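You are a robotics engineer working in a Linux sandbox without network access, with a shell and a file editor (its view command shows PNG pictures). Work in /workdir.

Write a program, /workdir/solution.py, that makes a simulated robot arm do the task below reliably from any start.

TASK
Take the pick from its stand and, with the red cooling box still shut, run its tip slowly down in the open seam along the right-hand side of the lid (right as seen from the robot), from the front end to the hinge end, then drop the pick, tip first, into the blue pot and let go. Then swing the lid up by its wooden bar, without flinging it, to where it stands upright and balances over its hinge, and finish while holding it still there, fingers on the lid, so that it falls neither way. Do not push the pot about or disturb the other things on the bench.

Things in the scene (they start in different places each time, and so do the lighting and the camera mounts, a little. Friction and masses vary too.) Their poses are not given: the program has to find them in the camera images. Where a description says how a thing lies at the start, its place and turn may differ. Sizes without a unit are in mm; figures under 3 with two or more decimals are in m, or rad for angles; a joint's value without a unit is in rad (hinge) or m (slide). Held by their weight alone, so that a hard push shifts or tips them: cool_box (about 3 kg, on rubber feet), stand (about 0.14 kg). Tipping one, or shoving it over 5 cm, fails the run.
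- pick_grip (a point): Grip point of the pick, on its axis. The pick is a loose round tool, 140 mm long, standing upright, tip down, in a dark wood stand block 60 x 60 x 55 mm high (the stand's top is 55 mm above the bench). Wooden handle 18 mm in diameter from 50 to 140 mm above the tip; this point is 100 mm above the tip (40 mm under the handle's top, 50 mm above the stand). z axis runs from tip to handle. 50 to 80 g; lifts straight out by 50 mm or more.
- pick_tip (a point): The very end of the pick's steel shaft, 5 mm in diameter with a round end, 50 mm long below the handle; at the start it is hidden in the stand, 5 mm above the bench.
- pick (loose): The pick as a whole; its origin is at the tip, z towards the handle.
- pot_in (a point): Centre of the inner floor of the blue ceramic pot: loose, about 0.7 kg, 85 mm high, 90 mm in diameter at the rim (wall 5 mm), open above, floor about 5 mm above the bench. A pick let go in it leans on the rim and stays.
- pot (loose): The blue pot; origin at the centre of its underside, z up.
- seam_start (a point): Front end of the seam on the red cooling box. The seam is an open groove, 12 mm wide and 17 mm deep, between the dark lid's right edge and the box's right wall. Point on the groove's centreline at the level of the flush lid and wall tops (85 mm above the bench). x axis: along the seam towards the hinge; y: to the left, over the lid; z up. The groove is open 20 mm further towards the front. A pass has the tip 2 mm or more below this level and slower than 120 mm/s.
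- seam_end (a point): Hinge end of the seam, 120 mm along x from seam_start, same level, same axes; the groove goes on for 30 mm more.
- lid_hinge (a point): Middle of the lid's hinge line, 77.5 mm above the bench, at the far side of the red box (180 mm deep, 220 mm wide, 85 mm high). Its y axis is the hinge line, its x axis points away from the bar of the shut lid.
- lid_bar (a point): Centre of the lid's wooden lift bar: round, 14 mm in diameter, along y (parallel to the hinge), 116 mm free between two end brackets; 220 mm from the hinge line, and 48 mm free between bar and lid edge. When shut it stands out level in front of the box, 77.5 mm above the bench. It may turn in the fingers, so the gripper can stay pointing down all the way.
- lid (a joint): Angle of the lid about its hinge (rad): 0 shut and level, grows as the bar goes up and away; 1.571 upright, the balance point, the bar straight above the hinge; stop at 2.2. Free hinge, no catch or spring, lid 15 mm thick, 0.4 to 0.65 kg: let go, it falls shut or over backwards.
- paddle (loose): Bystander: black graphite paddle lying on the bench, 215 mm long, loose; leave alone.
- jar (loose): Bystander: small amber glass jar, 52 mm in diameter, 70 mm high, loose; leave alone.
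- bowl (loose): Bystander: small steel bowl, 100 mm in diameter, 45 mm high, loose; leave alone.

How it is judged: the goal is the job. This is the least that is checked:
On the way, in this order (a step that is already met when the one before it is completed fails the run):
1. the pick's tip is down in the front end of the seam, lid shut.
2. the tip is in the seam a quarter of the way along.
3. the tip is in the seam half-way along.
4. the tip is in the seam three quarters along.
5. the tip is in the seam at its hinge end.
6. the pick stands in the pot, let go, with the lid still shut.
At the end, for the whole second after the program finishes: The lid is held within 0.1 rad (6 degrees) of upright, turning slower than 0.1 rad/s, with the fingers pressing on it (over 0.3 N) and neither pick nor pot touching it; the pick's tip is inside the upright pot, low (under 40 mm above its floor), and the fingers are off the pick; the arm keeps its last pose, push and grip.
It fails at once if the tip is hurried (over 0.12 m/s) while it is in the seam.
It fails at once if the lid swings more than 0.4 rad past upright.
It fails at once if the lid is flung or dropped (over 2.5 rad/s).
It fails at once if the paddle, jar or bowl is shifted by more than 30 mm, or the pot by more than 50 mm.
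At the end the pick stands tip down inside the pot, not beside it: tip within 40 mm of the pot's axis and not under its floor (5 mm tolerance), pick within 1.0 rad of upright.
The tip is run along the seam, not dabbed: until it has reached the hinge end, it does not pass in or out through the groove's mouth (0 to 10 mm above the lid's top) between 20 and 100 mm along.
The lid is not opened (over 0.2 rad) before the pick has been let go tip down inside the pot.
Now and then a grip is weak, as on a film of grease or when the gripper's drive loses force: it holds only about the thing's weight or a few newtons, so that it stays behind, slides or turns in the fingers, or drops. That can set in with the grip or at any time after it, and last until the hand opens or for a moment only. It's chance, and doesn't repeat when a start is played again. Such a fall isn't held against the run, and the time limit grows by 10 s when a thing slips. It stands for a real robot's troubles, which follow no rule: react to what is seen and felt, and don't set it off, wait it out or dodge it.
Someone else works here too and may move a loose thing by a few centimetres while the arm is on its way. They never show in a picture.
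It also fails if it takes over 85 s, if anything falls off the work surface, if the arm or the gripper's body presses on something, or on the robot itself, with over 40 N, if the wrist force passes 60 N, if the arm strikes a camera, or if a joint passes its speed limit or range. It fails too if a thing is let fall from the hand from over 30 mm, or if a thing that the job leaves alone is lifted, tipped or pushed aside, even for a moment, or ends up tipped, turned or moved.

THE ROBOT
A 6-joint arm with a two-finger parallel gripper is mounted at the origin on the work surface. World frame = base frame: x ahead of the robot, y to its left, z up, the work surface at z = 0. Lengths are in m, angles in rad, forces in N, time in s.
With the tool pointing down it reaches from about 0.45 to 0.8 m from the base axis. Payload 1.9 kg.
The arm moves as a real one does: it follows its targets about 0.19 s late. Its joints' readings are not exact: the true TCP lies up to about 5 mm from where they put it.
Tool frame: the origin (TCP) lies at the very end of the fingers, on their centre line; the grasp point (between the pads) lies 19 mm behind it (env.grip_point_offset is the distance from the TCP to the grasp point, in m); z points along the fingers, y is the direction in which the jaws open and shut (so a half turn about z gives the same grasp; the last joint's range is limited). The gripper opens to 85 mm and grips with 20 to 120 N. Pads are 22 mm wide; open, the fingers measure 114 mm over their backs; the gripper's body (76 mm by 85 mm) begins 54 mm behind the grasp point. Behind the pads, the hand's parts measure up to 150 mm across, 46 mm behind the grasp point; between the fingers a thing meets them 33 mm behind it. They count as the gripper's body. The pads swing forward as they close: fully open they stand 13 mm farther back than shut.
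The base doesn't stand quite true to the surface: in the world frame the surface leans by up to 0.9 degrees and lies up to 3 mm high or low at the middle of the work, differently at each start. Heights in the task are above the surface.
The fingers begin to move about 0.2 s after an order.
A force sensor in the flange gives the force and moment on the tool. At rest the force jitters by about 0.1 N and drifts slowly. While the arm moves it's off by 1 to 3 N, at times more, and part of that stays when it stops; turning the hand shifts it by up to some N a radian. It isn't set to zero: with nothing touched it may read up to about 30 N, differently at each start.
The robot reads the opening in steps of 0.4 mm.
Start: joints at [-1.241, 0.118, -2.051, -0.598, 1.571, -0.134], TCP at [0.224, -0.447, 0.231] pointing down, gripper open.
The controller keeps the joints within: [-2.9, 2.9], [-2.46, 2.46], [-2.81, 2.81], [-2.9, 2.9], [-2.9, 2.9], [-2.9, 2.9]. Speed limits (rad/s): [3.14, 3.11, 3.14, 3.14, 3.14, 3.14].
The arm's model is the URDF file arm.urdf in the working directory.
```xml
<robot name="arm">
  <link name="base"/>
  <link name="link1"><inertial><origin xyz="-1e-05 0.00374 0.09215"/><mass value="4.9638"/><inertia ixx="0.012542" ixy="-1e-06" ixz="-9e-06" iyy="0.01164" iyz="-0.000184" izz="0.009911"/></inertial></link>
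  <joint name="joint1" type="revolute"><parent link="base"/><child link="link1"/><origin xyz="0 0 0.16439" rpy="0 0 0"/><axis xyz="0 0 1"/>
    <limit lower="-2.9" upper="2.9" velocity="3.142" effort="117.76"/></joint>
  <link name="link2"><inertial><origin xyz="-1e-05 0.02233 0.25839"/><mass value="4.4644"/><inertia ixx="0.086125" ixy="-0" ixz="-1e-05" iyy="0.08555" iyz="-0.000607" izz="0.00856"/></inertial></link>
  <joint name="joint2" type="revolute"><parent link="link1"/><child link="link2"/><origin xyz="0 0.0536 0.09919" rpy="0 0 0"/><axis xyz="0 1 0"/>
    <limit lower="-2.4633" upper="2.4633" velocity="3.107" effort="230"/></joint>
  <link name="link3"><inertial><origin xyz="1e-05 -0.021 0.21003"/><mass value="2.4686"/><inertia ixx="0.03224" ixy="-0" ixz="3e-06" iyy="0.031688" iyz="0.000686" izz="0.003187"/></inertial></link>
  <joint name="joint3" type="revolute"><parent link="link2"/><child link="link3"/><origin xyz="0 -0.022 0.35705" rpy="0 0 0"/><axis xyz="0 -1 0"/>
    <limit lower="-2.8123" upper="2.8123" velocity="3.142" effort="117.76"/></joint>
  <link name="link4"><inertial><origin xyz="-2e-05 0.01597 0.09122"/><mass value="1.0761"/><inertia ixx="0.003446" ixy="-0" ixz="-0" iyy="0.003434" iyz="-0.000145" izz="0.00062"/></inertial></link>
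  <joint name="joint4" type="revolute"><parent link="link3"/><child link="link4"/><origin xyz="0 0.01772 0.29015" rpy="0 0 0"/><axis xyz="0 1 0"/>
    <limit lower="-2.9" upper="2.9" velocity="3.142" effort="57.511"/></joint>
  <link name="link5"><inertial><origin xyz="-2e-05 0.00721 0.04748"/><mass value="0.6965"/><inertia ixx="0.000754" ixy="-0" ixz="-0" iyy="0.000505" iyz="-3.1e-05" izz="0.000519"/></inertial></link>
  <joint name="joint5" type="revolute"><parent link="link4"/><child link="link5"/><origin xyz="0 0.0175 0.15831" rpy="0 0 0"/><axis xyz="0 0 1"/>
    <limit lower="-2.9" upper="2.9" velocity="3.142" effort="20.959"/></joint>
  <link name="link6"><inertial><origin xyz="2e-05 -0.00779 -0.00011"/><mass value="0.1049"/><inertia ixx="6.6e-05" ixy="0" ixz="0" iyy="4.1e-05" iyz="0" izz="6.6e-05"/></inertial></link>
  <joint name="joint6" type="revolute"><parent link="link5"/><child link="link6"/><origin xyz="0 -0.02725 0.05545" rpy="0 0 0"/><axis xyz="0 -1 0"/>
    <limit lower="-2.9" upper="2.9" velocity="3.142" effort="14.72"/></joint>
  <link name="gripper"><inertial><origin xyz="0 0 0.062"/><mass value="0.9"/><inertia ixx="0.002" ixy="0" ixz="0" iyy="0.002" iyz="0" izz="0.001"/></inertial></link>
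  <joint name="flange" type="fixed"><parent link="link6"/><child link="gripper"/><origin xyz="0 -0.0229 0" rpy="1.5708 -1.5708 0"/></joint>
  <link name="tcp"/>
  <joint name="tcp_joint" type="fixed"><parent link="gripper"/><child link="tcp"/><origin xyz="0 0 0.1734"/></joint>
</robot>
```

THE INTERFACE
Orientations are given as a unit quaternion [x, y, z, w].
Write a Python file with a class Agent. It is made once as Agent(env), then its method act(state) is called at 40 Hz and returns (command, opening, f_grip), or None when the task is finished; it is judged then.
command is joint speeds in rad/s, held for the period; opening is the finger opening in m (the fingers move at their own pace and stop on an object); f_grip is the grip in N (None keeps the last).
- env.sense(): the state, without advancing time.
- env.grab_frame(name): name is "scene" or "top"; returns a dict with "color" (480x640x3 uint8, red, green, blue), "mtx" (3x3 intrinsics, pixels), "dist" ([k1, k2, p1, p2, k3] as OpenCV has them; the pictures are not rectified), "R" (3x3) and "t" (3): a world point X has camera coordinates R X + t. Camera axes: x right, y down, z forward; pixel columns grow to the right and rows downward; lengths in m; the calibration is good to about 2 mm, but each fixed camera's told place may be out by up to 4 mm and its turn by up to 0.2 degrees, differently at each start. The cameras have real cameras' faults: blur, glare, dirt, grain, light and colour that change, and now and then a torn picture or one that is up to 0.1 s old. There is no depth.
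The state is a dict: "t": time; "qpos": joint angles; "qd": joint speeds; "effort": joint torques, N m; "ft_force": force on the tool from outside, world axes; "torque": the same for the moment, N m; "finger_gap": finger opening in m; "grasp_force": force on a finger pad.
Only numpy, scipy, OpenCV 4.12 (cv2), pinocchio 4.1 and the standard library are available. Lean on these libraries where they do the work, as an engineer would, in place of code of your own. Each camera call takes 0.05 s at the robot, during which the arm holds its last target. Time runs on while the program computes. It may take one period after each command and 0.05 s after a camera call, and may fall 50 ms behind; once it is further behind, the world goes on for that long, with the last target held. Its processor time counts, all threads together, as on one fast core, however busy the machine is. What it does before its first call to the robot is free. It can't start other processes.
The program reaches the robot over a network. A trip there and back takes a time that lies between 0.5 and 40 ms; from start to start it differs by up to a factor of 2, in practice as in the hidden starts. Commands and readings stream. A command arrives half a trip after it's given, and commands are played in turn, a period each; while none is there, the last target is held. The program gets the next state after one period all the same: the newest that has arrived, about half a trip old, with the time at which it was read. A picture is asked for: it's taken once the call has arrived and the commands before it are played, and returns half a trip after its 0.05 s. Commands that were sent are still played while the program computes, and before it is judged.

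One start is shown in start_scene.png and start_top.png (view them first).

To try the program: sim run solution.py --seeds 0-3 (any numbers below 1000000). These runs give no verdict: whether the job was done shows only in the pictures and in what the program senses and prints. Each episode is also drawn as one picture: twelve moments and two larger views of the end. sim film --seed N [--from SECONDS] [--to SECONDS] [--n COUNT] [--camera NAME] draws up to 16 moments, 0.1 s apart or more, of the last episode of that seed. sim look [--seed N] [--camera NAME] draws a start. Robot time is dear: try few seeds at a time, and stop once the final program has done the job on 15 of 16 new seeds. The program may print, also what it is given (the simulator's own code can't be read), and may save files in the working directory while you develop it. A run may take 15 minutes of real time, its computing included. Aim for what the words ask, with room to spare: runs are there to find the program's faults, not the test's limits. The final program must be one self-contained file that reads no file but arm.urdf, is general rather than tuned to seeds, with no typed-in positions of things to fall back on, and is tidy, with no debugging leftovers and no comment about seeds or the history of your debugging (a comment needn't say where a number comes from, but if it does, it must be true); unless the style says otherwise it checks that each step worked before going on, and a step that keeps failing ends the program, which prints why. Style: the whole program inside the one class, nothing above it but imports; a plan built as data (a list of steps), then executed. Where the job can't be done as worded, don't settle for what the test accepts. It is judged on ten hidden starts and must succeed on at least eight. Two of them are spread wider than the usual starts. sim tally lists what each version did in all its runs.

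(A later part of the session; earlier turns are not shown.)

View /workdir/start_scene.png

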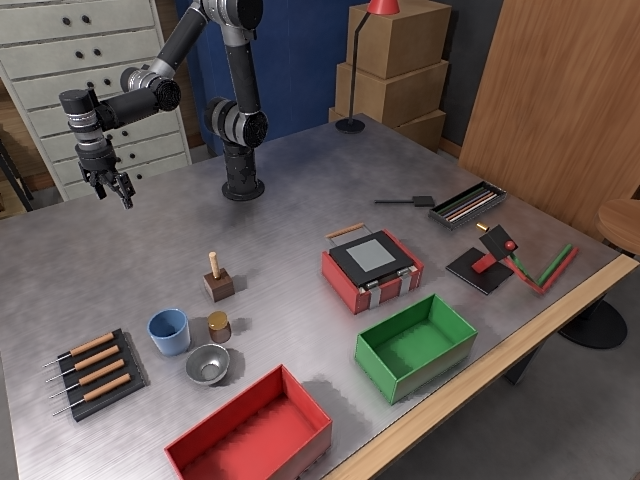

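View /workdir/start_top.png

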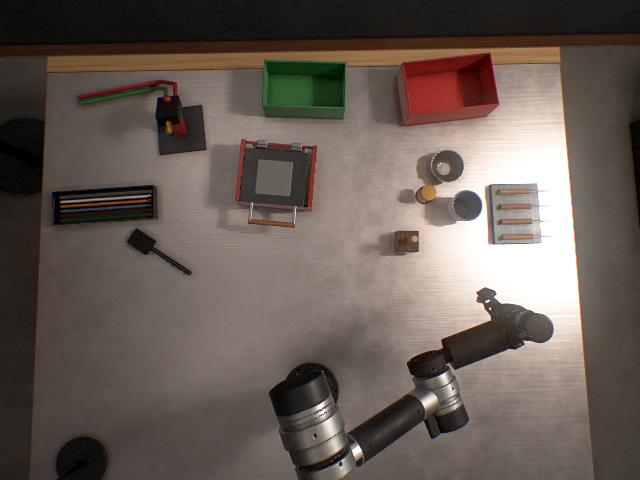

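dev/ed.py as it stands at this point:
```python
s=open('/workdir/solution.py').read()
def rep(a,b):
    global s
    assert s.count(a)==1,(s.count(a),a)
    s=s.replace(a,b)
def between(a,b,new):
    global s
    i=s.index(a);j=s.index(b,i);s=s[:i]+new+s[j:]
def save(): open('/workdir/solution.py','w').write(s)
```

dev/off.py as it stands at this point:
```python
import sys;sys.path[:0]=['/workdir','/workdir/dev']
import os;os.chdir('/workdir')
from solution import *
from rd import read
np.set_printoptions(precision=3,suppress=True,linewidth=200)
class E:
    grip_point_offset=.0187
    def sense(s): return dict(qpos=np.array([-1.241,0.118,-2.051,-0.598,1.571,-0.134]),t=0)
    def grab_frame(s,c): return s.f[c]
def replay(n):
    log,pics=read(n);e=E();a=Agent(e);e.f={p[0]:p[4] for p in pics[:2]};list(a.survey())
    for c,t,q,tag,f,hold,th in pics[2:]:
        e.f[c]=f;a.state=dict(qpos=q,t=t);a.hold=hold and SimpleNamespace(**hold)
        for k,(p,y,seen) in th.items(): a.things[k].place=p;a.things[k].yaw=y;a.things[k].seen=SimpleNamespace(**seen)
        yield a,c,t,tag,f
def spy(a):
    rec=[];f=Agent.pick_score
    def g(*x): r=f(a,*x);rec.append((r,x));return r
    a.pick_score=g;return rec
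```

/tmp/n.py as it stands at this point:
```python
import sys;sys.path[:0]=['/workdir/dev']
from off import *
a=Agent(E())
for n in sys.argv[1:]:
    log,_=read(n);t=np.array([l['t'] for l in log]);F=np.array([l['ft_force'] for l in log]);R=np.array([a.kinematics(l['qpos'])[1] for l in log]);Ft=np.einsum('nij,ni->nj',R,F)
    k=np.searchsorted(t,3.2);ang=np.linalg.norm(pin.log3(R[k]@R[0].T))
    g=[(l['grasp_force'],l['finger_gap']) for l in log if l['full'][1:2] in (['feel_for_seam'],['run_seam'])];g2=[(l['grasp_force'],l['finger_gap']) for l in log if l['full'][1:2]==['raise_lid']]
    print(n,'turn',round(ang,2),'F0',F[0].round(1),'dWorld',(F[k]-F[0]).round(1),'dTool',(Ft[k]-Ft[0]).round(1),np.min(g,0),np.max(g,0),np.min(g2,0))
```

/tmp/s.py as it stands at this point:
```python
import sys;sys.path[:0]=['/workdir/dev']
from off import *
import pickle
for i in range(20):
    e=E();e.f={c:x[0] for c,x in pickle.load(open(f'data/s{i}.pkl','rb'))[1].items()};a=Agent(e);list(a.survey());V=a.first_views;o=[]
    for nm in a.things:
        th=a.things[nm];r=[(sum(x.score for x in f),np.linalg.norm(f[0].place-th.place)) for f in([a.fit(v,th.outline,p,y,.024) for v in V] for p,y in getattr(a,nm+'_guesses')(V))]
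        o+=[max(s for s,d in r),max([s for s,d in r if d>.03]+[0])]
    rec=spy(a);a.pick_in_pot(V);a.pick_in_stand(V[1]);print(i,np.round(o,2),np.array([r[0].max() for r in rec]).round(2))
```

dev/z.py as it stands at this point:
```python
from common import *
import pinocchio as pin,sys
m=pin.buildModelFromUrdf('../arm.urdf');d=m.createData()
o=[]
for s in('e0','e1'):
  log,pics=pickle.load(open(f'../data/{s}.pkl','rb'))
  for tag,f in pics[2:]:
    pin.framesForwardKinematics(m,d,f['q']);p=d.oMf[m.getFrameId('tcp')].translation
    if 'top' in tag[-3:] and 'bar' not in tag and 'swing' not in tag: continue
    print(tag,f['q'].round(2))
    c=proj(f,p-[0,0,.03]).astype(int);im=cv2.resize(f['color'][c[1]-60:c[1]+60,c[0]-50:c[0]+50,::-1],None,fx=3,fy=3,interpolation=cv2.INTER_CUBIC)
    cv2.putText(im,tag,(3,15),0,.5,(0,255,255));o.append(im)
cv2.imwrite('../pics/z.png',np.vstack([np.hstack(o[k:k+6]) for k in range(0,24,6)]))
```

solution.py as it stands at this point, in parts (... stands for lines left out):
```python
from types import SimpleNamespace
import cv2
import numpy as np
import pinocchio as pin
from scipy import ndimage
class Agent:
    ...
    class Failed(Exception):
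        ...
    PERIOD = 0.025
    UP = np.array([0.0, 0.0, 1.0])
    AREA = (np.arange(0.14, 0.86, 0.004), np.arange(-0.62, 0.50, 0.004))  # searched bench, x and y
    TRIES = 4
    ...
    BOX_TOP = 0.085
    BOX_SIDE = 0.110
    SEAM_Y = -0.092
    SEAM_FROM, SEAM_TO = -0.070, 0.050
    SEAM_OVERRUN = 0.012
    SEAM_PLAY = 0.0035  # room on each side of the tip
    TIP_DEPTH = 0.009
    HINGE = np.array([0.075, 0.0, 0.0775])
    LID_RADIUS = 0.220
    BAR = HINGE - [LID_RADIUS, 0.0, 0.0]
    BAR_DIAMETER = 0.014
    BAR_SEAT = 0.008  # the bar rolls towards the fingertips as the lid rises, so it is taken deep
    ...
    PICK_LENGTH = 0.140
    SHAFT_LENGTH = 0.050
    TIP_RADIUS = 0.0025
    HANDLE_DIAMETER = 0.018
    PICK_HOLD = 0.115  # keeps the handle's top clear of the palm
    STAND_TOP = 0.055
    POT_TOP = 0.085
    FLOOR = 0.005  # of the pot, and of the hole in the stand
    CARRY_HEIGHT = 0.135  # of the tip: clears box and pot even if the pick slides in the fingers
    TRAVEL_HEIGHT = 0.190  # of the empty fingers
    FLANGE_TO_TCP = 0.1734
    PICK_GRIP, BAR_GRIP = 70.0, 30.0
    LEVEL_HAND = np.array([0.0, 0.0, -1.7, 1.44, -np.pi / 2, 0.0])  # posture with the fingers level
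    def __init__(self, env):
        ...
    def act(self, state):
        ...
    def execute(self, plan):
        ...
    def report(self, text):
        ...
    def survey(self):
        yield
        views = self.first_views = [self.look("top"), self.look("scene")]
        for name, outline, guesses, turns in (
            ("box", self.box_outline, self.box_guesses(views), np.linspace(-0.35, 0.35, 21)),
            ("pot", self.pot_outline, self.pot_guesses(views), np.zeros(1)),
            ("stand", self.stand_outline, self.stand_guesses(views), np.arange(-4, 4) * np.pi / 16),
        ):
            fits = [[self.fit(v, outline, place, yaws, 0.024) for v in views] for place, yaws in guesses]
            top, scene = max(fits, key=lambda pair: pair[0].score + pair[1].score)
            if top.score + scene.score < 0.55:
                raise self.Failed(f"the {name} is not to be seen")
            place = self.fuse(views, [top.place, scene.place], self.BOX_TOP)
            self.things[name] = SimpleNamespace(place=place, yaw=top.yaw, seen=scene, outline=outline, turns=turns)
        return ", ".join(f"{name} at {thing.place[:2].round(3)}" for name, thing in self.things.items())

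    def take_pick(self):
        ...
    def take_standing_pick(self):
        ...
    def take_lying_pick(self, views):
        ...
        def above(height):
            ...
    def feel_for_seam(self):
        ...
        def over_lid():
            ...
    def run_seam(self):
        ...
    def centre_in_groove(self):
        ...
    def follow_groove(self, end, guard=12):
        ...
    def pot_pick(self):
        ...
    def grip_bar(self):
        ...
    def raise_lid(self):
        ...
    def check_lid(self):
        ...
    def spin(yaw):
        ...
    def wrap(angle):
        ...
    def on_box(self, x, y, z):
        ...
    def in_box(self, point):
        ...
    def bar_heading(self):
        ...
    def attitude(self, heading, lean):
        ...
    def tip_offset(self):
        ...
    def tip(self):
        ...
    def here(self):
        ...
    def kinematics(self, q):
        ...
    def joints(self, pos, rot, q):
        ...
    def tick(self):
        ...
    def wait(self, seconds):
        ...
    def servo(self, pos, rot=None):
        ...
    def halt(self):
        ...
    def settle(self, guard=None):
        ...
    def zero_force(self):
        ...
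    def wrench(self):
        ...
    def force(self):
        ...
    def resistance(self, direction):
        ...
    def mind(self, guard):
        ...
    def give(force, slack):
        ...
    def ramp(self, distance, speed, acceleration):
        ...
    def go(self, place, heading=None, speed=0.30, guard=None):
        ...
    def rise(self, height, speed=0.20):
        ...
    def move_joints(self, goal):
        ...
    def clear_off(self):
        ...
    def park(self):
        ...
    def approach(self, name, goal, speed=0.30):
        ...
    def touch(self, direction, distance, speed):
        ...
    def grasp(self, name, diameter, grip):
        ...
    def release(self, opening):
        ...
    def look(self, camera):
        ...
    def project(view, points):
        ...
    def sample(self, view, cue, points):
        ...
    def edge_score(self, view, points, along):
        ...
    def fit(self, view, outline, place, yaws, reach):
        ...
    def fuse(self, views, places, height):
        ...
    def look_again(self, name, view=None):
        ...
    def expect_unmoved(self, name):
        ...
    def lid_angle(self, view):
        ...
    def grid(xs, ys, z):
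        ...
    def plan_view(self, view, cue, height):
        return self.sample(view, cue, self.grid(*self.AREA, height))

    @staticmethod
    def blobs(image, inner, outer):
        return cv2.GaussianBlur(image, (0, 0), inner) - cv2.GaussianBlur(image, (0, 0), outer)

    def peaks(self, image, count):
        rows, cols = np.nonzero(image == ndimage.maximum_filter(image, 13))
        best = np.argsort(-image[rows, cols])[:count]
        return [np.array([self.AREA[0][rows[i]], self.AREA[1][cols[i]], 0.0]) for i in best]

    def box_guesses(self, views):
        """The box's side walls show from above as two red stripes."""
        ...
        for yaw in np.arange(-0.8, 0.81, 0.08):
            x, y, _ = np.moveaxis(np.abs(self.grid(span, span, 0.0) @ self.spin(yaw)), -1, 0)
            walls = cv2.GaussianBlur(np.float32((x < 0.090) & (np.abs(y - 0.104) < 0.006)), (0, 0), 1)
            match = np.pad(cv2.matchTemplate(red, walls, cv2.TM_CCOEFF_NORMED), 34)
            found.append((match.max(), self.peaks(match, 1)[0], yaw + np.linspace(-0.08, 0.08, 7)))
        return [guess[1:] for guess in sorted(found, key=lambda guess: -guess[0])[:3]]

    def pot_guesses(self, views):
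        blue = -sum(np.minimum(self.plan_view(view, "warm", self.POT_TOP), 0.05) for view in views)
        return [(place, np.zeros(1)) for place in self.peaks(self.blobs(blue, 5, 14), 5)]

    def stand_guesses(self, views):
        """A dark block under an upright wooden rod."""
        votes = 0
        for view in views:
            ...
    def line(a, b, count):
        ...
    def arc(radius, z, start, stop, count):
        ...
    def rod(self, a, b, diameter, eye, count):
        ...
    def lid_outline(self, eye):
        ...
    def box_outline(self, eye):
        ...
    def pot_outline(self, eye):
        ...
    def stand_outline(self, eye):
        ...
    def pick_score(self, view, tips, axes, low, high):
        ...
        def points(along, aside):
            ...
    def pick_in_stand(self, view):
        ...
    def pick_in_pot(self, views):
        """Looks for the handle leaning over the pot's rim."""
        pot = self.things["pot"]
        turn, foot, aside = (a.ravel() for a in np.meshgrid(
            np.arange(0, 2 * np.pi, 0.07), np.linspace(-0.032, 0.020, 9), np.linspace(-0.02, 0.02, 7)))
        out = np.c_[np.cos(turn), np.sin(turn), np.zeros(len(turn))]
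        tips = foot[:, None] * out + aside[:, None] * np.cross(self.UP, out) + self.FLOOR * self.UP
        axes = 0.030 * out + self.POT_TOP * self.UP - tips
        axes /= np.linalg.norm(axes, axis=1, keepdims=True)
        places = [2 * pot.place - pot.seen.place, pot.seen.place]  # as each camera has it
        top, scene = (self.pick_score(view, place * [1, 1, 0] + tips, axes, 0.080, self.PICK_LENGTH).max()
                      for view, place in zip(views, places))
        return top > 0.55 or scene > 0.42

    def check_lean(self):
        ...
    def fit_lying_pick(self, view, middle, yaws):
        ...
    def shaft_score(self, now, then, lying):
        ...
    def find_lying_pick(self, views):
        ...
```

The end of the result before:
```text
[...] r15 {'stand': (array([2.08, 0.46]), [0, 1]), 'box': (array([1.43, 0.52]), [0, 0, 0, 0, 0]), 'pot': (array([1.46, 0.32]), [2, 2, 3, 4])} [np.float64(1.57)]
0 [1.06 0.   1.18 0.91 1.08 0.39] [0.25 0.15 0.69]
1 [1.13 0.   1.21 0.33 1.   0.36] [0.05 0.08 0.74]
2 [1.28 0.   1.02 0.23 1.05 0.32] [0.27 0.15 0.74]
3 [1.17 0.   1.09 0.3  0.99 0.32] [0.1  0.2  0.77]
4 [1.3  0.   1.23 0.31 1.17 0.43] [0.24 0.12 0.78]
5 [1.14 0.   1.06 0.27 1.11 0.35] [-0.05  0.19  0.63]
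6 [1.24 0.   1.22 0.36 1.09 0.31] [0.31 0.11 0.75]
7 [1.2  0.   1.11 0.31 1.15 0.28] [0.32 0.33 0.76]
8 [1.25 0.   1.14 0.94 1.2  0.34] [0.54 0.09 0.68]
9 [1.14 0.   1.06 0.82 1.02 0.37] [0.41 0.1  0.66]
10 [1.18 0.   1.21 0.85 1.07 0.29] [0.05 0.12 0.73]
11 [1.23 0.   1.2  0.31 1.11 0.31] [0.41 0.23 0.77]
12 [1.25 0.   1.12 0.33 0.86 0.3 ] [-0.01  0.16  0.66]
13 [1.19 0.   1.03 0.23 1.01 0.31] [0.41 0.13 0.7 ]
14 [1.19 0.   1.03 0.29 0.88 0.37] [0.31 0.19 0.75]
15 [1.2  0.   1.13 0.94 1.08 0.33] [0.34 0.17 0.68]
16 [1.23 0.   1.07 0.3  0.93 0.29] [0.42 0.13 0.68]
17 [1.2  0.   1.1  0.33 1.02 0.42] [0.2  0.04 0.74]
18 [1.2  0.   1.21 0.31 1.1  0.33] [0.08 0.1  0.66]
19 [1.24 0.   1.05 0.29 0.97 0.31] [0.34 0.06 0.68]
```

```bash
cd /workdir/dev; python - <<'E'
from ed import *
rep('top > 0.55 or scene > 0.42','top > 0.62 or scene > 0.55')
rep('''        return [(place, np.zeros(1)) for place in self.peaks(self.blobs(blue, 5, 14), 5)]''','''        spots = self.blobs(blue, 5, 14)
        return [(place, np.zeros(1)) for place in self.peaks(spots, 5, least=0.55 * spots.max())]''')
rep('''    def peaks(self, image, count):
        rows, cols = np.nonzero(image == ndimage.maximum_filter(image, 13))''','''    def peaks(self, image, count, least=0.0):
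        rows, cols = np.nonzero((image == ndimage.maximum_filter(image, 13)) & (image >= least))''')
rep('''    def pot_guesses(self, views):
''','''    def pot_guesses(self, views):
        """The bluest spots only, as the steel bowl has much the same outline."""
''')
save()
E
cd ..; cat > /tmp/s.py <<'E'
import sys;sys.path[:0]=['/workdir/dev']
from off import *
import pickle
for i in list(range(20))+['r105']:
    e=E();e.f={c:x[0] for c,x in pickle.load(open(f'data/s{i}.pkl','rb'))[1].items()} if i!='r105' else {p[0]:p[4] for p in read(i)[1][:2]};a=Agent(e);list(a.survey());V=a.first_views
    b=a.blobs(-sum(np.minimum(a.plan_view(v,"warm",.085),.05) for v in V),5,14);print(i,np.sort(b[b==ndimage.maximum_filter(b,13)])[::-1][:3],len(a.pot_guesses(V)),a.things['pot'].place[:2],np.linalg.norm(a.pot_guesses(V)[0][0]-a.things['pot'].place).round(3))
E
python /tmp/s.py; sim run solution.py --seeds 105-105 | grep -v printed:
```

```text
0 [0.532 0.081 0.081] 1 [ 0.511 -0.241] 0.009
1 [0.38  0.087 0.077] 1 [ 0.475 -0.214] 0.011
2 [0.697 0.087 0.086] 1 [ 0.575 -0.17 ] 0.006
3 [0.645 0.129 0.057] 1 [ 0.555 -0.18 ] 0.01
4 [0.213 0.143 0.129] 4 [ 0.43  -0.264] 0.024
5 [0.683 0.131 0.101] 1 [ 0.417 -0.187] 0.009
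6 [0.418 0.142 0.131] 1 [ 0.465 -0.115] 0.012
7 [0.604 0.068 0.059] 1 [ 0.403 -0.427] 0.009
8 [0.418 0.118 0.094] 1 [ 0.406 -0.381] 0.014
9 [0.704 0.096 0.086] 1 [ 0.368 -0.229] 0.004
10 [0.412 0.086 0.082] 1 [ 0.435 -0.247] 0.014
11 [0.459 0.139 0.111] 1 [ 0.589 -0.386] 0.004
12 [0.486 0.169 0.129] 1 [ 0.386 -0.163] 0.01
13 [0.677 0.079 0.078] 1 [ 0.508 -0.458] 0.004
14 [0.434 0.091 0.07 ] 1 [ 0.507 -0.244] 0.008
15 [0.315 0.143 0.078] 1 [ 0.42  -0.327] 0.005
16 [0.418 0.084 0.059] 1 [ 0.537 -0.227] 0.008
17 [0.698 0.074 0.072] 1 [ 0.561 -0.426] 0.005
18 [0.325 0.123 0.097] 1 [ 0.531 -0.147] 0.013
19 [0.45  0.124 0.095] 1 [ 0.458 -0.447] 0.013
r105 [0.403 0.152 0.108] 1 [ 0.488 -0.457] 0.009
seed 105: ran (62.16 s, 0.72 s of it while the program computed)
  peaks (forces smoothed over 0.04 s; joint_speed as a share of its limit): {'wrist_N': 12.28, 'joint_speed': 0.32}; upsets: ['cool_box was moved 29 mm at 11.7 s']
      0.0 s  find the things: box at [0.637 0.105], pot at [ 0.488 -0.457], stand at [ 0.523 -0.199]
      7.5 s  take the pick: from the stand, fingers 16.4 mm apart
     12.5 s  the box has moved by 30 mm
     12.5 s  feel for the seam failed: the box is no longer where it was
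     13.3 s  take the pick: still in the fingers
     23.5 s  feel for the seam: -4.3 mm aside and +0.3 mm up from where it was seen
     34.5 s  run the seam: groove felt at both ends, -0.2 and -1.3 mm from where expected
     48.1 s  put the pick in the pot: felt on its floor and seen leaning in it
     53.6 s  grip the bar: +0.1 mm from where it was seen
     60.3 s  raise the lid: force up to 13 N, the bar crept 8 mm along the fingers
     60.6 s  check the lid: seen at 1.570 rad, held with 31 N
seed 105 drawn, picture: /workdir/pics/film_50_105.png
1 run
```

```bash
cd /workdir/dev; python - <<'E'
from ed import *
rep('''            fits = [[self.fit(v, outline, place, yaws, 0.024) for v in views] for place, yaws in guesses]
''','''            fits = []
            for place, yaws in guesses:
                top = self.fit(views[0], outline, place, yaws, 0.036)
                fits.append((top, self.fit(views[1], outline, top.place, yaws, 0.024)))
''')
save()
E
cd ..; cat > /tmp/s.py <<'E'
import sys;sys.path[:0]=['/workdir/dev']
from off import *
import pickle
for i in range(20):
    e=E();e.f={c:x[0] for c,x in pickle.load(open(f'data/s{i}.pkl','rb'))[1].items()};a=Agent(e);list(a.survey());print(i,*[(t.place[:2],round(float(t.seen.score),2)) for t in a.things.values()])
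E
python /tmp/s.py | sed 's/array//g'; sim run solution.py --seeds 200-207 | tee dev/f2.txt | grep -v -e printed: -e drawn
```

```text
0 (([0.612, 0.018]), 0.43) (([ 0.511, -0.241]), 0.53) (([ 0.439, -0.441]), 0.49)
1 (([0.614, 0.108]), 0.46) (([ 0.475, -0.214]), 0.59) (([ 0.473, -0.479]), 0.51)
2 (([0.581, 0.087]), 0.61) (([ 0.575, -0.17 ]), 0.46) (([ 0.377, -0.272]), 0.48)
3 (([0.495, 0.208]), 0.57) (([ 0.555, -0.18 ]), 0.48) (([ 0.378, -0.438]), 0.43)
4 (([0.599, 0.064]), 0.61) (([ 0.43 , -0.264]), 0.58) (([ 0.523, -0.115]), 0.54)
5 (([0.635, 0.127]), 0.46) (([ 0.417, -0.187]), 0.42) (([ 0.527, -0.334]), 0.48)
6 (([0.58 , 0.079]), 0.58) (([ 0.465, -0.115]), 0.62) (([ 0.435, -0.407]), 0.55)
7 (([0.522, 0.201]), 0.54) (([ 0.403, -0.428]), 0.51) (([ 0.47 , -0.256]), 0.52)
8 (([0.554, 0.167]), 0.55) (([ 0.406, -0.381]), 0.53) (([ 0.424, -0.263]), 0.54)
9 (([0.627, 0.052]), 0.49) (([ 0.368, -0.229]), 0.48) (([ 0.449, -0.321]), 0.43)
10 (([0.542, 0.13 ]), 0.5) (([ 0.435, -0.247]), 0.56) (([ 0.456, -0.389]), 0.47)
11 (([0.609, 0.02 ]), 0.58) (([ 0.589, -0.386]), 0.59) (([ 0.449, -0.251]), 0.53)
12 (([0.557, 0.121]), 0.57) (([ 0.386, -0.163]), 0.49) (([ 0.529, -0.288]), 0.44)
13 (([0.567, 0.046]), 0.58) (([ 0.508, -0.458]), 0.47) (([ 0.47 , -0.138]), 0.43)
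14 (([0.552, 0.115]), 0.55) (([ 0.507, -0.244]), 0.44) (([ 0.596, -0.147]), 0.42)
15 (([0.622, 0.117]), 0.57) (([ 0.42 , -0.327]), 0.52) (([ 0.523, -0.171]), 0.52)
16 (([0.577, 0.014]), 0.59) (([ 0.536, -0.226]), 0.49) (([ 0.427, -0.308]), 0.44)
17 (([0.616, 0.098]), 0.49) (([ 0.561, -0.426]), 0.48) (([ 0.58 , -0.205]), 0.44)
18 (([0.553, 0.112]), 0.52) (([ 0.531, -0.147]), 0.56) (([ 0.364, -0.342]), 0.55)
19 (([0.496, 0.238]), 0.57) (([ 0.458, -0.447]), 0.5) (([ 0.38 , -0.283]), 0.43)
seed 200: ran (56.84 s, 0.58 s of it while the program computed)
  peaks (forces smoothed over 0.04 s; joint_speed as a share of its limit): {'wrist_N': 18.03, 'joint_speed': 0.49}
      0.0 s  find the things: box at [0.534 0.232], pot at [ 0.422 -0.211], stand at [ 0.522 -0.314]
      7.5 s  take the pick: from the stand, fingers 16.4 mm apart
     18.9 s  feel for the seam: +2.8 mm aside and -1.2 mm up from where it was seen
     29.9 s  run the seam: groove felt at both ends, -0.4 and -1.1 mm from where expected
     43.1 s  put the pick in the pot: felt on its floor and seen leaning in it
     48.3 s  grip the bar: +0.7 mm from where it was seen
     54.9 s  raise the lid: force up to 18 N, the bar crept 9 mm along the fingers
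     55.2 s  check the lid: seen at 1.565 rad, held with 31 N
seed 201: ran (55.88 s, 0.69 s of it while the program computed)
  peaks (forces smoothed over 0.04 s; joint_speed as a share of its limit): {'wrist_N': 15.05, 'joint_speed': 0.35}
      0.0 s  find the things: box at [0.606 0.16 ], pot at [ 0.491 -0.38 ], stand at [ 0.385 -0.274]
      7.4 s  take the pick: from the stand, fingers 16.4 mm apart
     17.4 s  feel for the seam: -5.7 mm aside and +4.4 mm up from where it was seen
     28.4 s  run the seam: groove felt at both ends, -0.5 and -0.2 mm from where expected
     42.0 s  put the pick in the pot: felt on its floor and seen leaning in it
     47.3 s  grip the bar: +0.6 mm from where it was seen
     53.9 s  raise the lid: force up to 16 N, the bar crept 11 mm along the fingers
     54.2 s  check the lid: seen at 1.570 rad, held with 31 N
seed 202: ran (55.14 s, 0.58 s of it while the program computed)
  peaks (forces smoothed over 0.04 s; joint_speed as a share of its limit): {'wrist_N': 13.06, 'joint_speed': 0.46}
      0.0 s  find the things: box at [ 0.606 -0.007], pot at [ 0.591 -0.207], stand at [ 0.554 -0.434]
      7.5 s  take the pick: from the stand, fingers 16.4 mm apart
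     18.0 s  feel for the seam: +0.3 mm aside and +2.2 mm up from where it was seen
     29.4 s  run the seam: groove felt at both ends, -0.5 and -0.3 mm from where expected
     41.0 s  put the pick in the pot: felt on its floor and seen leaning in it
     46.6 s  grip the bar: +0.2 mm from where it was seen
     53.2 s  raise the lid: force up to 14 N, the bar crept 8 mm along the fingers
     53.5 s  check the lid: seen at 1.580 rad, held with 31 N
seed 203: ran (55.7 s, 0.89 s of it while the program computed)
  peaks (forces smoothed over 0.04 s; joint_speed as a share of its limit): {'wrist_N': 14.27, 'joint_speed': 0.32}; upsets: ['cool_box was moved 23 mm at 42.2 s']
      0.0 s  find the things: box at [ 0.559 -0.018], pot at [ 0.552 -0.407], stand at [ 0.382 -0.26 ]
      7.4 s  take the pick: from the stand, fingers 16.4 mm apart
     17.1 s  feel for the seam: -4.6 mm aside and +0.7 mm up from where it was seen
     28.3 s  run the seam: groove felt at both ends, -0.6 and -0.7 mm from where expected
     40.5 s  put the pick in the pot: felt on its floor and seen leaning in it
     42.6 s  the box has moved by 23 mm
     47.1 s  grip the bar: +1.3 mm from where it was seen
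     53.8 s  raise the lid: force up to 15 N, the bar crept 10 mm along the fingers
     54.1 s  check the lid: seen at 1.585 rad, held with 31 N
seed 204: ran (56.01 s, 0.62 s of it while the program computed)
  peaks (forces smoothed over 0.04 s; joint_speed as a share of its limit): {'wrist_N': 18.51, 'joint_speed': 0.4}
      0.0 s  find the things: box at [0.58  0.163], pot at [ 0.527 -0.344], stand at [ 0.435 -0.112]
      7.8 s  take the pick: from the stand, fingers 16.4 mm apart
     17.8 s  feel for the seam: -1.4 mm aside and +2.7 mm up from where it was seen
     28.6 s  run the seam: groove felt at both ends, -0.5 and +0.5 mm from where expected
     41.9 s  put the pick in the pot: felt on its floor and seen leaning in it
     47.5 s  grip the bar: -0.6 mm from where it was seen
     54.1 s  raise the lid: force up to 19 N, the bar crept 10 mm along the fingers
     54.4 s  check the lid: seen at 1.565 rad, held with 30 N
seed 205: ran (61.43 s, 1.11 s of it while the program computed)
  peaks (forces smoothed over 0.04 s; joint_speed as a share of its limit): {'wrist_N': 16.09, 'joint_speed': 0.45}; upsets: ['cool_box was moved 21 mm at 11.3 s']
      0.0 s  find the things: box at [ 0.589 -0.043], pot at [ 0.401 -0.149], stand at [ 0.574 -0.285]
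      8.0 s  take the pick: from the stand, fingers 16.4 mm apart
     12.9 s  the box has moved by 21 mm
     12.9 s  feel for the seam failed: the box is no longer where it was
     13.6 s  take the pick: still in the fingers
     24.1 s  feel for the seam: -1.9 mm aside and +0.8 mm up from where it was seen
     35.1 s  run the seam: groove felt at both ends, -0.6 and -1.0 mm from where expected
     47.5 s  put the pick in the pot: felt on its floor and seen leaning in it
     52.8 s  grip the bar: +1.0 mm from where it was seen
     59.4 s  raise the lid: force up to 14 N, the bar crept 10 mm along the fingers
     59.7 s  check the lid: seen at 1.565 rad, held with 31 N
seed 206: ran (56.13 s, 1.17 s of it while the program computed)
  peaks (forces smoothed over 0.04 s; joint_speed as a share of its limit): {'wrist_N': 16.27, 'joint_speed': 0.5}; upsets: ['cool_box was moved 22 mm at 42.8 s']
      0.0 s  find the things: box at [0.619 0.079], pot at [ 0.575 -0.158], stand at [ 0.516 -0.265]
      7.8 s  take the pick: from the stand, fingers 16.4 mm apart
     18.1 s  feel for the seam: -0.7 mm aside and +1.2 mm up from where it was seen
     29.1 s  run the seam: groove felt at both ends, -0.3 and -1.0 mm from where expected
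     41.0 s  put the pick in the pot: felt on its floor and seen leaning in it
     43.1 s  the box has moved by 22 mm
     47.6 s  grip the bar: +1.1 mm from where it was seen
     54.2 s  raise the lid: force up to 17 N, the bar crept 13 mm along the fingers
     54.5 s  check the lid: seen at 1.550 rad, held with 31 N
seed 207: ran (55.35 s, 1.14 s of it while the program computed)
  peaks (forces smoothed over 0.04 s; joint_speed as a share of its limit): {'wrist_N': 14.44, 'joint_speed': 0.5}; upsets: ['cool_box was moved 16 mm at 3.8 s']
      0.0 s  find the things: box at [0.599 0.03 ], pot at [ 0.57  -0.251], stand at [ 0.416 -0.14 ]
      7.8 s  take the pick: from the stand, fingers 16.4 mm apart
      9.1 s  the box has moved by 17 mm
     18.6 s  feel for the seam: -3.1 mm aside and +1.2 mm up from where it was seen
     29.8 s  run the seam: groove felt at both ends, -0.7 and +0.1 mm from where expected
     41.6 s  put the pick in the pot: felt on its floor and seen leaning in it
     46.8 s  grip the bar: +1.0 mm from where it was seen
     53.5 s  raise the lid: force up to 15 N, the bar crept 6 mm along the fingers
     53.8 s  check the lid: seen at 1.555 rad, held with 31 N
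8 run
```

```bash
cd /workdir; sim run solution.py --seeds 208-215 | tee dev/f3.txt | grep -v -e printed: ; cp $(grep -o '/workdir/pics/.*_205.png' dev/f2.txt) pics/a.png
```

View /workdir/pics/a.png

```text
seed 208: ran (57.97 s, 0.62 s of it while the program computed)
  peaks (forces smoothed over 0.04 s; joint_speed as a share of its limit): {'wrist_N': 14.79, 'joint_speed': 0.37}
      0.0 s  find the things: box at [0.557 0.256], pot at [ 0.487 -0.372], stand at [ 0.62  -0.337]
      7.8 s  take the pick: from the stand, fingers 16.4 mm apart
     18.8 s  feel for the seam: -1.6 mm aside and +3.3 mm up from where it was seen
     30.1 s  run the seam: groove felt at both ends, -0.4 and -0.8 mm from where expected
     44.2 s  put the pick in the pot: felt on its floor and seen leaning in it
     49.4 s  grip the bar: +0.7 mm from where it was seen
     56.0 s  raise the lid: force up to 15 N, the bar crept 6 mm along the fingers
     56.3 s  check the lid: seen at 1.570 rad, held with 31 N
seed 209: ran (55.2 s, 0.57 s of it while the program computed)
  peaks (forces smoothed over 0.04 s; joint_speed as a share of its limit): {'wrist_N': 14.64, 'joint_speed': 0.28}
      0.0 s  find the things: box at [0.629 0.146], pot at [ 0.456 -0.093], stand at [ 0.429 -0.344]
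      7.1 s  take the pick: from the stand, fingers 16.4 mm apart
     18.0 s  feel for the seam: +1.6 mm aside and -0.9 mm up from where it was seen
     29.1 s  run the seam: groove felt at both ends, -0.5 and -0.9 mm from where expected
     41.2 s  put the pick in the pot: felt on its floor and seen leaning in it
     46.7 s  grip the bar: +1.0 mm from where it was seen
     53.3 s  raise the lid: force up to 15 N, the bar crept 7 mm along the fingers
     53.6 s  check the lid: seen at 1.580 rad, held with 31 N
seed 210: ran (63.17 s, 0.92 s of it while the program computed)
  peaks (forces smoothed over 0.04 s; joint_speed as a share of its limit): {'wrist_N': 16.83, 'joint_speed': 0.47}; upsets: ['cool_box was moved 23 mm at 12.5 s']
      0.0 s  find the things: box at [0.578 0.237], pot at [ 0.526 -0.182], stand at [ 0.444 -0.432]
      7.3 s  take the pick: from the stand, fingers 16.4 mm apart
     13.8 s  the box has moved by 23 mm
     13.8 s  feel for the seam failed: the box is no longer where it was
     14.6 s  take the pick: still in the fingers
     25.8 s  feel for the seam: +5.2 mm aside and -2.7 mm up from where it was seen
     36.9 s  run the seam: groove felt at both ends, -0.1 and -2.9 mm from where expected
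     49.4 s  put the pick in the pot: felt on its floor and seen leaning in it
     54.6 s  grip the bar: +1.3 mm from where it was seen
     61.2 s  raise the lid: force up to 17 N, the bar crept 10 mm along the fingers
     61.5 s  check the lid: seen at 1.565 rad, held with 31 N
seed 211: ran (60.56 s, 1.0 s of it while the program computed)
  peaks (forces smoothed over 0.04 s; joint_speed as a share of its limit): {'wrist_N': 15.99, 'joint_speed': 0.52}; upsets: ['cool_box was moved 22 mm at 12.1 s']
      0.0 s  find the things: box at [0.566 0.172], pot at [ 0.537 -0.076], stand at [ 0.503 -0.271]
      7.5 s  take the pick: from the stand, fingers 16.4 mm apart
     12.9 s  the box has moved by 22 mm
     12.9 s  feel for the seam failed: the box is no longer where it was
     13.8 s  take the pick: still in the fingers
     24.0 s  feel for the seam: -2.3 mm aside and +3.1 mm up from where it was seen
     34.8 s  run the seam: groove felt at both ends, -0.8 and +1.1 mm from where expected
     46.8 s  put the pick in the pot: felt on its floor and seen leaning in it
     52.0 s  grip the bar: +1.0 mm from where it was seen
     58.6 s  raise the lid: force up to 16 N, the bar crept 8 mm along the fingers
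     58.9 s  check the lid: seen at 1.560 rad, held with 31 N
seed 212: ran (54.22 s, 0.42 s of it while the program computed)
  peaks (forces smoothed over 0.04 s; joint_speed as a share of its limit): {'wrist_N': 14.49, 'joint_speed': 0.49}
      0.0 s  find the things: box at [0.59  0.054], pot at [ 0.559 -0.268], stand at [ 0.558 -0.425]
      7.3 s  take the pick: from the stand, fingers 16.4 mm apart
     17.8 s  feel for the seam: -0.3 mm aside and +6.0 mm up from where it was seen
     28.6 s  run the seam: groove felt at both ends, -0.6 and -0.0 mm from where expected
     40.5 s  put the pick in the pot: felt on its floor and seen leaning in it
     45.7 s  grip the bar: +0.9 mm from where it was seen
     52.3 s  raise the lid: force up to 15 N, the bar crept 11 mm along the fingers
     52.6 s  check the lid: seen at 1.550 rad, held with 31 N
seed 213: ran (55.08 s, 0.43 s of it while the program computed)
  peaks (forces smoothed over 0.04 s; joint_speed as a share of its limit): {'wrist_N': 19.46, 'joint_speed': 0.51}
      0.0 s  find the things: box at [0.554 0.234], pot at [ 0.54  -0.133], stand at [ 0.469 -0.389]
      7.0 s  take the pick: from the stand, fingers 16.4 mm apart
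     17.9 s  feel for the seam: -2.6 mm aside and +3.0 mm up from where it was seen
     28.8 s  run the seam: groove felt at both ends, -0.2 and -1.0 mm from where expected
     41.1 s  put the pick in the pot: felt on its floor and seen leaning in it
     46.6 s  grip the bar: +1.0 mm from where it was seen
     53.2 s  raise the lid: force up to 20 N, the bar crept 10 mm along the fingers
     53.5 s  check the lid: seen at 1.570 rad, held with 30 N
seed 214: ran (57.63 s, 1.02 s of it while the program computed)
  peaks (forces smoothed over 0.04 s; joint_speed as a share of its limit): {'wrist_N': 14.33, 'joint_speed': 0.36}; upsets: ['cool_box was moved 24 mm at 4.1 s']
      0.0 s  find the things: box at [0.565 0.09 ], pot at [ 0.454 -0.376], stand at [ 0.56  -0.107]
      8.1 s  take the pick: from the stand, fingers 16.4 mm apart
      9.6 s  the box has moved by 24 mm
     19.3 s  feel for the seam: -0.2 mm aside and +1.2 mm up from where it was seen
     30.7 s  run the seam: groove felt at both ends, -0.7 and -0.2 mm from where expected
     43.9 s  put the pick in the pot: felt on its floor and seen leaning in it
     49.1 s  grip the bar: +1.3 mm from where it was seen
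     55.7 s  raise the lid: force up to 15 N, the bar crept 12 mm along the fingers
     56.0 s  check the lid: seen at 1.560 rad, held with 31 N
seed 215: ran (56.58 s, 0.96 s of it while the program computed)
  peaks (forces smoothed over 0.04 s; joint_speed as a share of its limit): {'wrist_N': 12.45, 'joint_speed': 0.41}; upsets: ['cool_box was moved 25 mm at 9.1 s']
      0.0 s  find the things: box at [0.623 0.034], pot at [ 0.427 -0.312], stand at [ 0.587 -0.366]
      7.6 s  take the pick: from the stand, fingers 16.4 mm apart
      9.6 s  the box has moved by 25 mm
     19.1 s  feel for the seam: -1.9 mm aside and -0.8 mm up from where it was seen
     30.4 s  run the seam: groove felt at both ends, -0.5 and -0.3 mm from where expected
     42.7 s  put the pick in the pot: felt on its floor and seen leaning in it
     48.0 s  grip the bar: +0.7 mm from where it was seen
     54.7 s  raise the lid: force up to 14 N, the bar crept 6 mm along the fingers
     55.0 s  check the lid: seen at 1.575 rad, held with 31 N
seed 208 drawn, picture: /workdir/pics/film_66_208.png
seed 209 drawn, picture: /workdir/pics/film_66_209.png
seed 210 drawn, picture: /workdir/pics/film_66_210.png
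seed 211 drawn, picture: /workdir/pics/film_66_211.png
seed 212 drawn, picture: /workdir/pics/film_66_212.png
seed 213 drawn, picture: /workdir/pics/film_66_213.png
seed 214 drawn, picture: /workdir/pics/film_66_214.png
seed 215 drawn, picture: /workdir/pics/film_66_215.png
8 run
```

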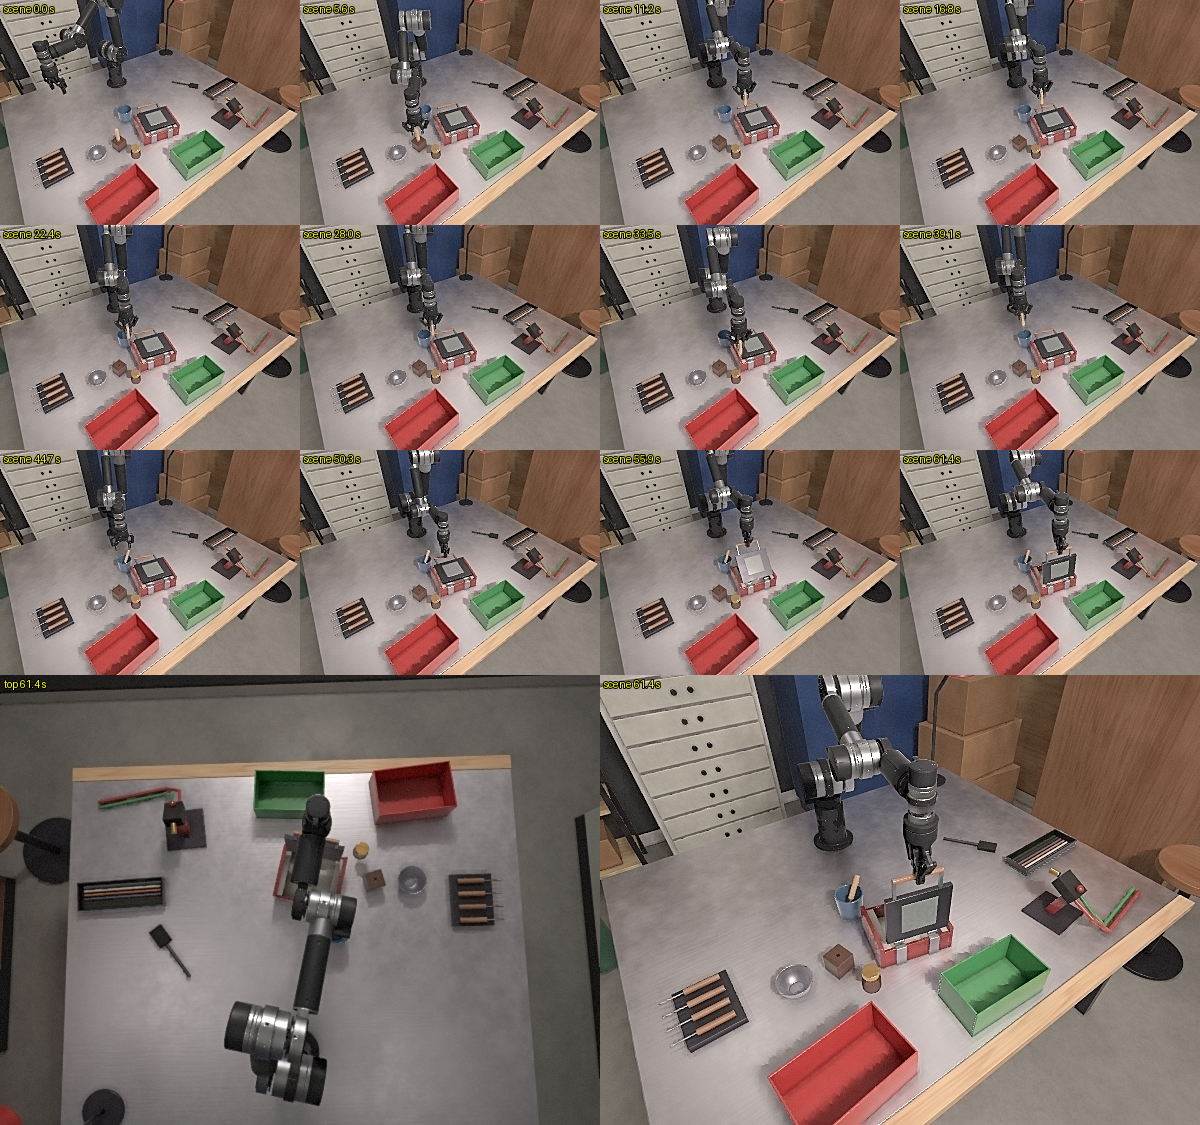

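```bash
cd /workdir; python - <<'E'
import cv2,re,numpy as np
fs=re.findall(r'/workdir/pics/\S+png',open('dev/f2.txt').read()+open('dev/f3.txt').read())
o=[cv2.resize(cv2.imread(f)[790:1040,670:1090],None,fx=1.1,fy=1.1) for f in fs]
cv2.imwrite('pics/z.png',np.vstack([np.hstack(o[k:k+4]) for k in range(0,16,4)]))
E
sim tally; wc -l solution.py; grep -n -i -E "seed|debug|pickle|open\(" solution.py; awk 'length>120{print FNR}' solution.py
```

View /workdir/pics/z.png

```text
version 1, dev/grab.py: 2 runs, on seeds 0-1; peak wrist force 0 N, highest fall 0 mm, largest shift of a thing to be left alone 0 mm
version 2, dev/grab.py: 18 runs, on seeds 2-19; peak wrist force 0 N, highest fall 0 mm, largest shift of a thing to be left alone 0 mm
version 3, dev/ex1.py: 3 runs, on seeds 0-2; peak wrist force 60 N, highest fall 0 mm, largest shift of a thing to be left alone 6 mm
version 4, dev/logged.py: 4 runs, on seeds 2-5; peak wrist force 19 N, highest fall 0 mm, largest shift of a thing to be left alone 3 mm
version 5, dev/logged.py: 2 runs, on seeds 6-7; peak wrist force 26 N, highest fall 69 mm, largest shift of a thing to be left alone 3 mm
version 6, dev/logged.py: 8 runs, on seeds 8-15; peak wrist force 19 N, highest fall 0 mm, largest shift of a thing to be left alone 6 mm
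version 7, dev/logged.py: 1 runs, on seeds 16; peak wrist force 14 N, highest fall 0 mm, largest shift of a thing to be left alone 3 mm
version 8, dev/logged.py: 2 runs, on seeds 18-19; peak wrist force 30 N, highest fall 102 mm, largest shift of a thing to be left alone 5 mm
version 9, solution.py: 8 runs, on seeds 100-107; peak wrist force 16 N, highest fall 0 mm, largest shift of a thing to be left alone 6 mm
version 10, dev/logged.py: 1 runs, on seeds 105; peak wrist force 10 N, highest fall 0 mm, largest shift of a thing to be left alone 6 mm
version 11, solution.py: 1 runs, on seeds 105; peak wrist force 12 N, highest fall 0 mm, largest shift of a thing to be left alone 6 mm
version 12, solution.py as it stands: 16 runs, on seeds 200-215; peak wrist force 20 N, highest fall 0 mm, largest shift of a thing to be left alone 8 mm
910 solution.py
```

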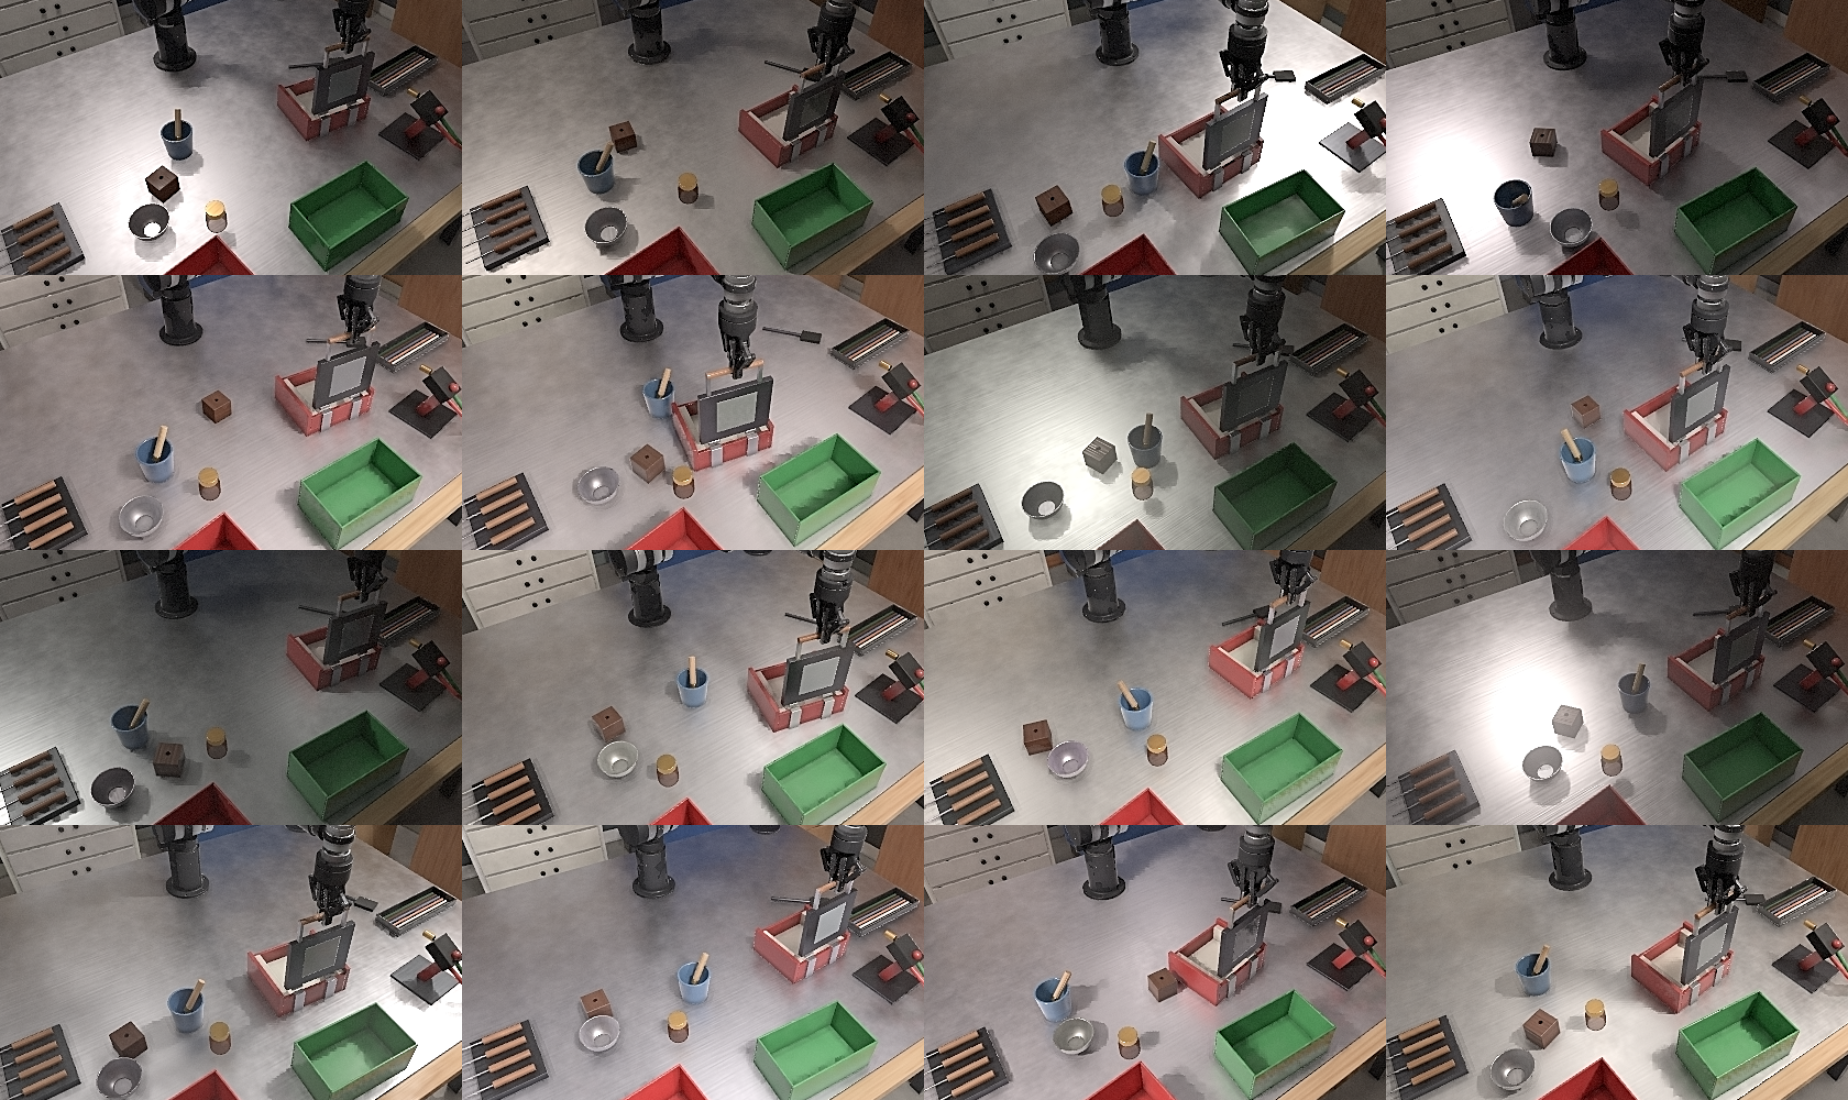

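```bash
cd /workdir; cat > /tmp/k.py <<'E'
import sys;sys.path[:0]=['/workdir/dev']
from off import *
for n in sys.argv[1:]:
    for a,c,t,tag,f in replay(n):
        if c=='top' and tag[1]=='pot_pick':
            v=a.look('top');v0=a.first_views[0];o={}
            for nm,ol in(('stand',lambda e:a.stand_outline(e)[3:]),('pot',a.pot_outline)):
                th=a.things[nm];x,y=(a.fit(w,ol,th.place*[1,1,0],th.yaw+th.turns,.02) for w in(v0,v));o[nm]=(round(np.linalg.norm(x.place-y.place)*1e3,1).item(),round(float(y.yaw-x.yaw),2))
            d=cv2.GaussianBlur(v['light']-v0['light'],(0,0),1);print(n,o);break
E
python /tmp/k.py r{2,3,4,5,8,9,10,11,12,13,14,15,105}
```

```text
r2 {'stand': (5.9, 0.04), 'pot': (0.8, 0.0)}
r3 {'stand': (4.3, 0.0), 'pot': (1.6, 0.0)}
r4 {'stand': (3.5, 0.0), 'pot': (0.2, 0.0)}
r5 {'stand': (2.8, 0.0), 'pot': (1.4, 0.0)}
r8 {'stand': (3.2, 0.0), 'pot': (1.0, 0.0)}
r9 {'stand': (5.3, 0.02), 'pot': (0.7, 0.0)}
r10 {'stand': (6.8, 0.02), 'pot': (1.4, 0.0)}
r11 {'stand': (1.5, 0.0), 'pot': (0.8, 0.0)}
r12 {'stand': (2.4, 0.02), 'pot': (1.9, 0.0)}
r13 {'stand': (2.8, -0.02), 'pot': (0.4, 0.0)}
r14 {'stand': (4.2, 0.04), 'pot': (1.4, 0.0)}
r15 {'stand': (2.2, 0.02), 'pot': (1.1, 0.0)}
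r105 {'stand': (6.1, 0.0), 'pot': (1.2, 0.0)}
```

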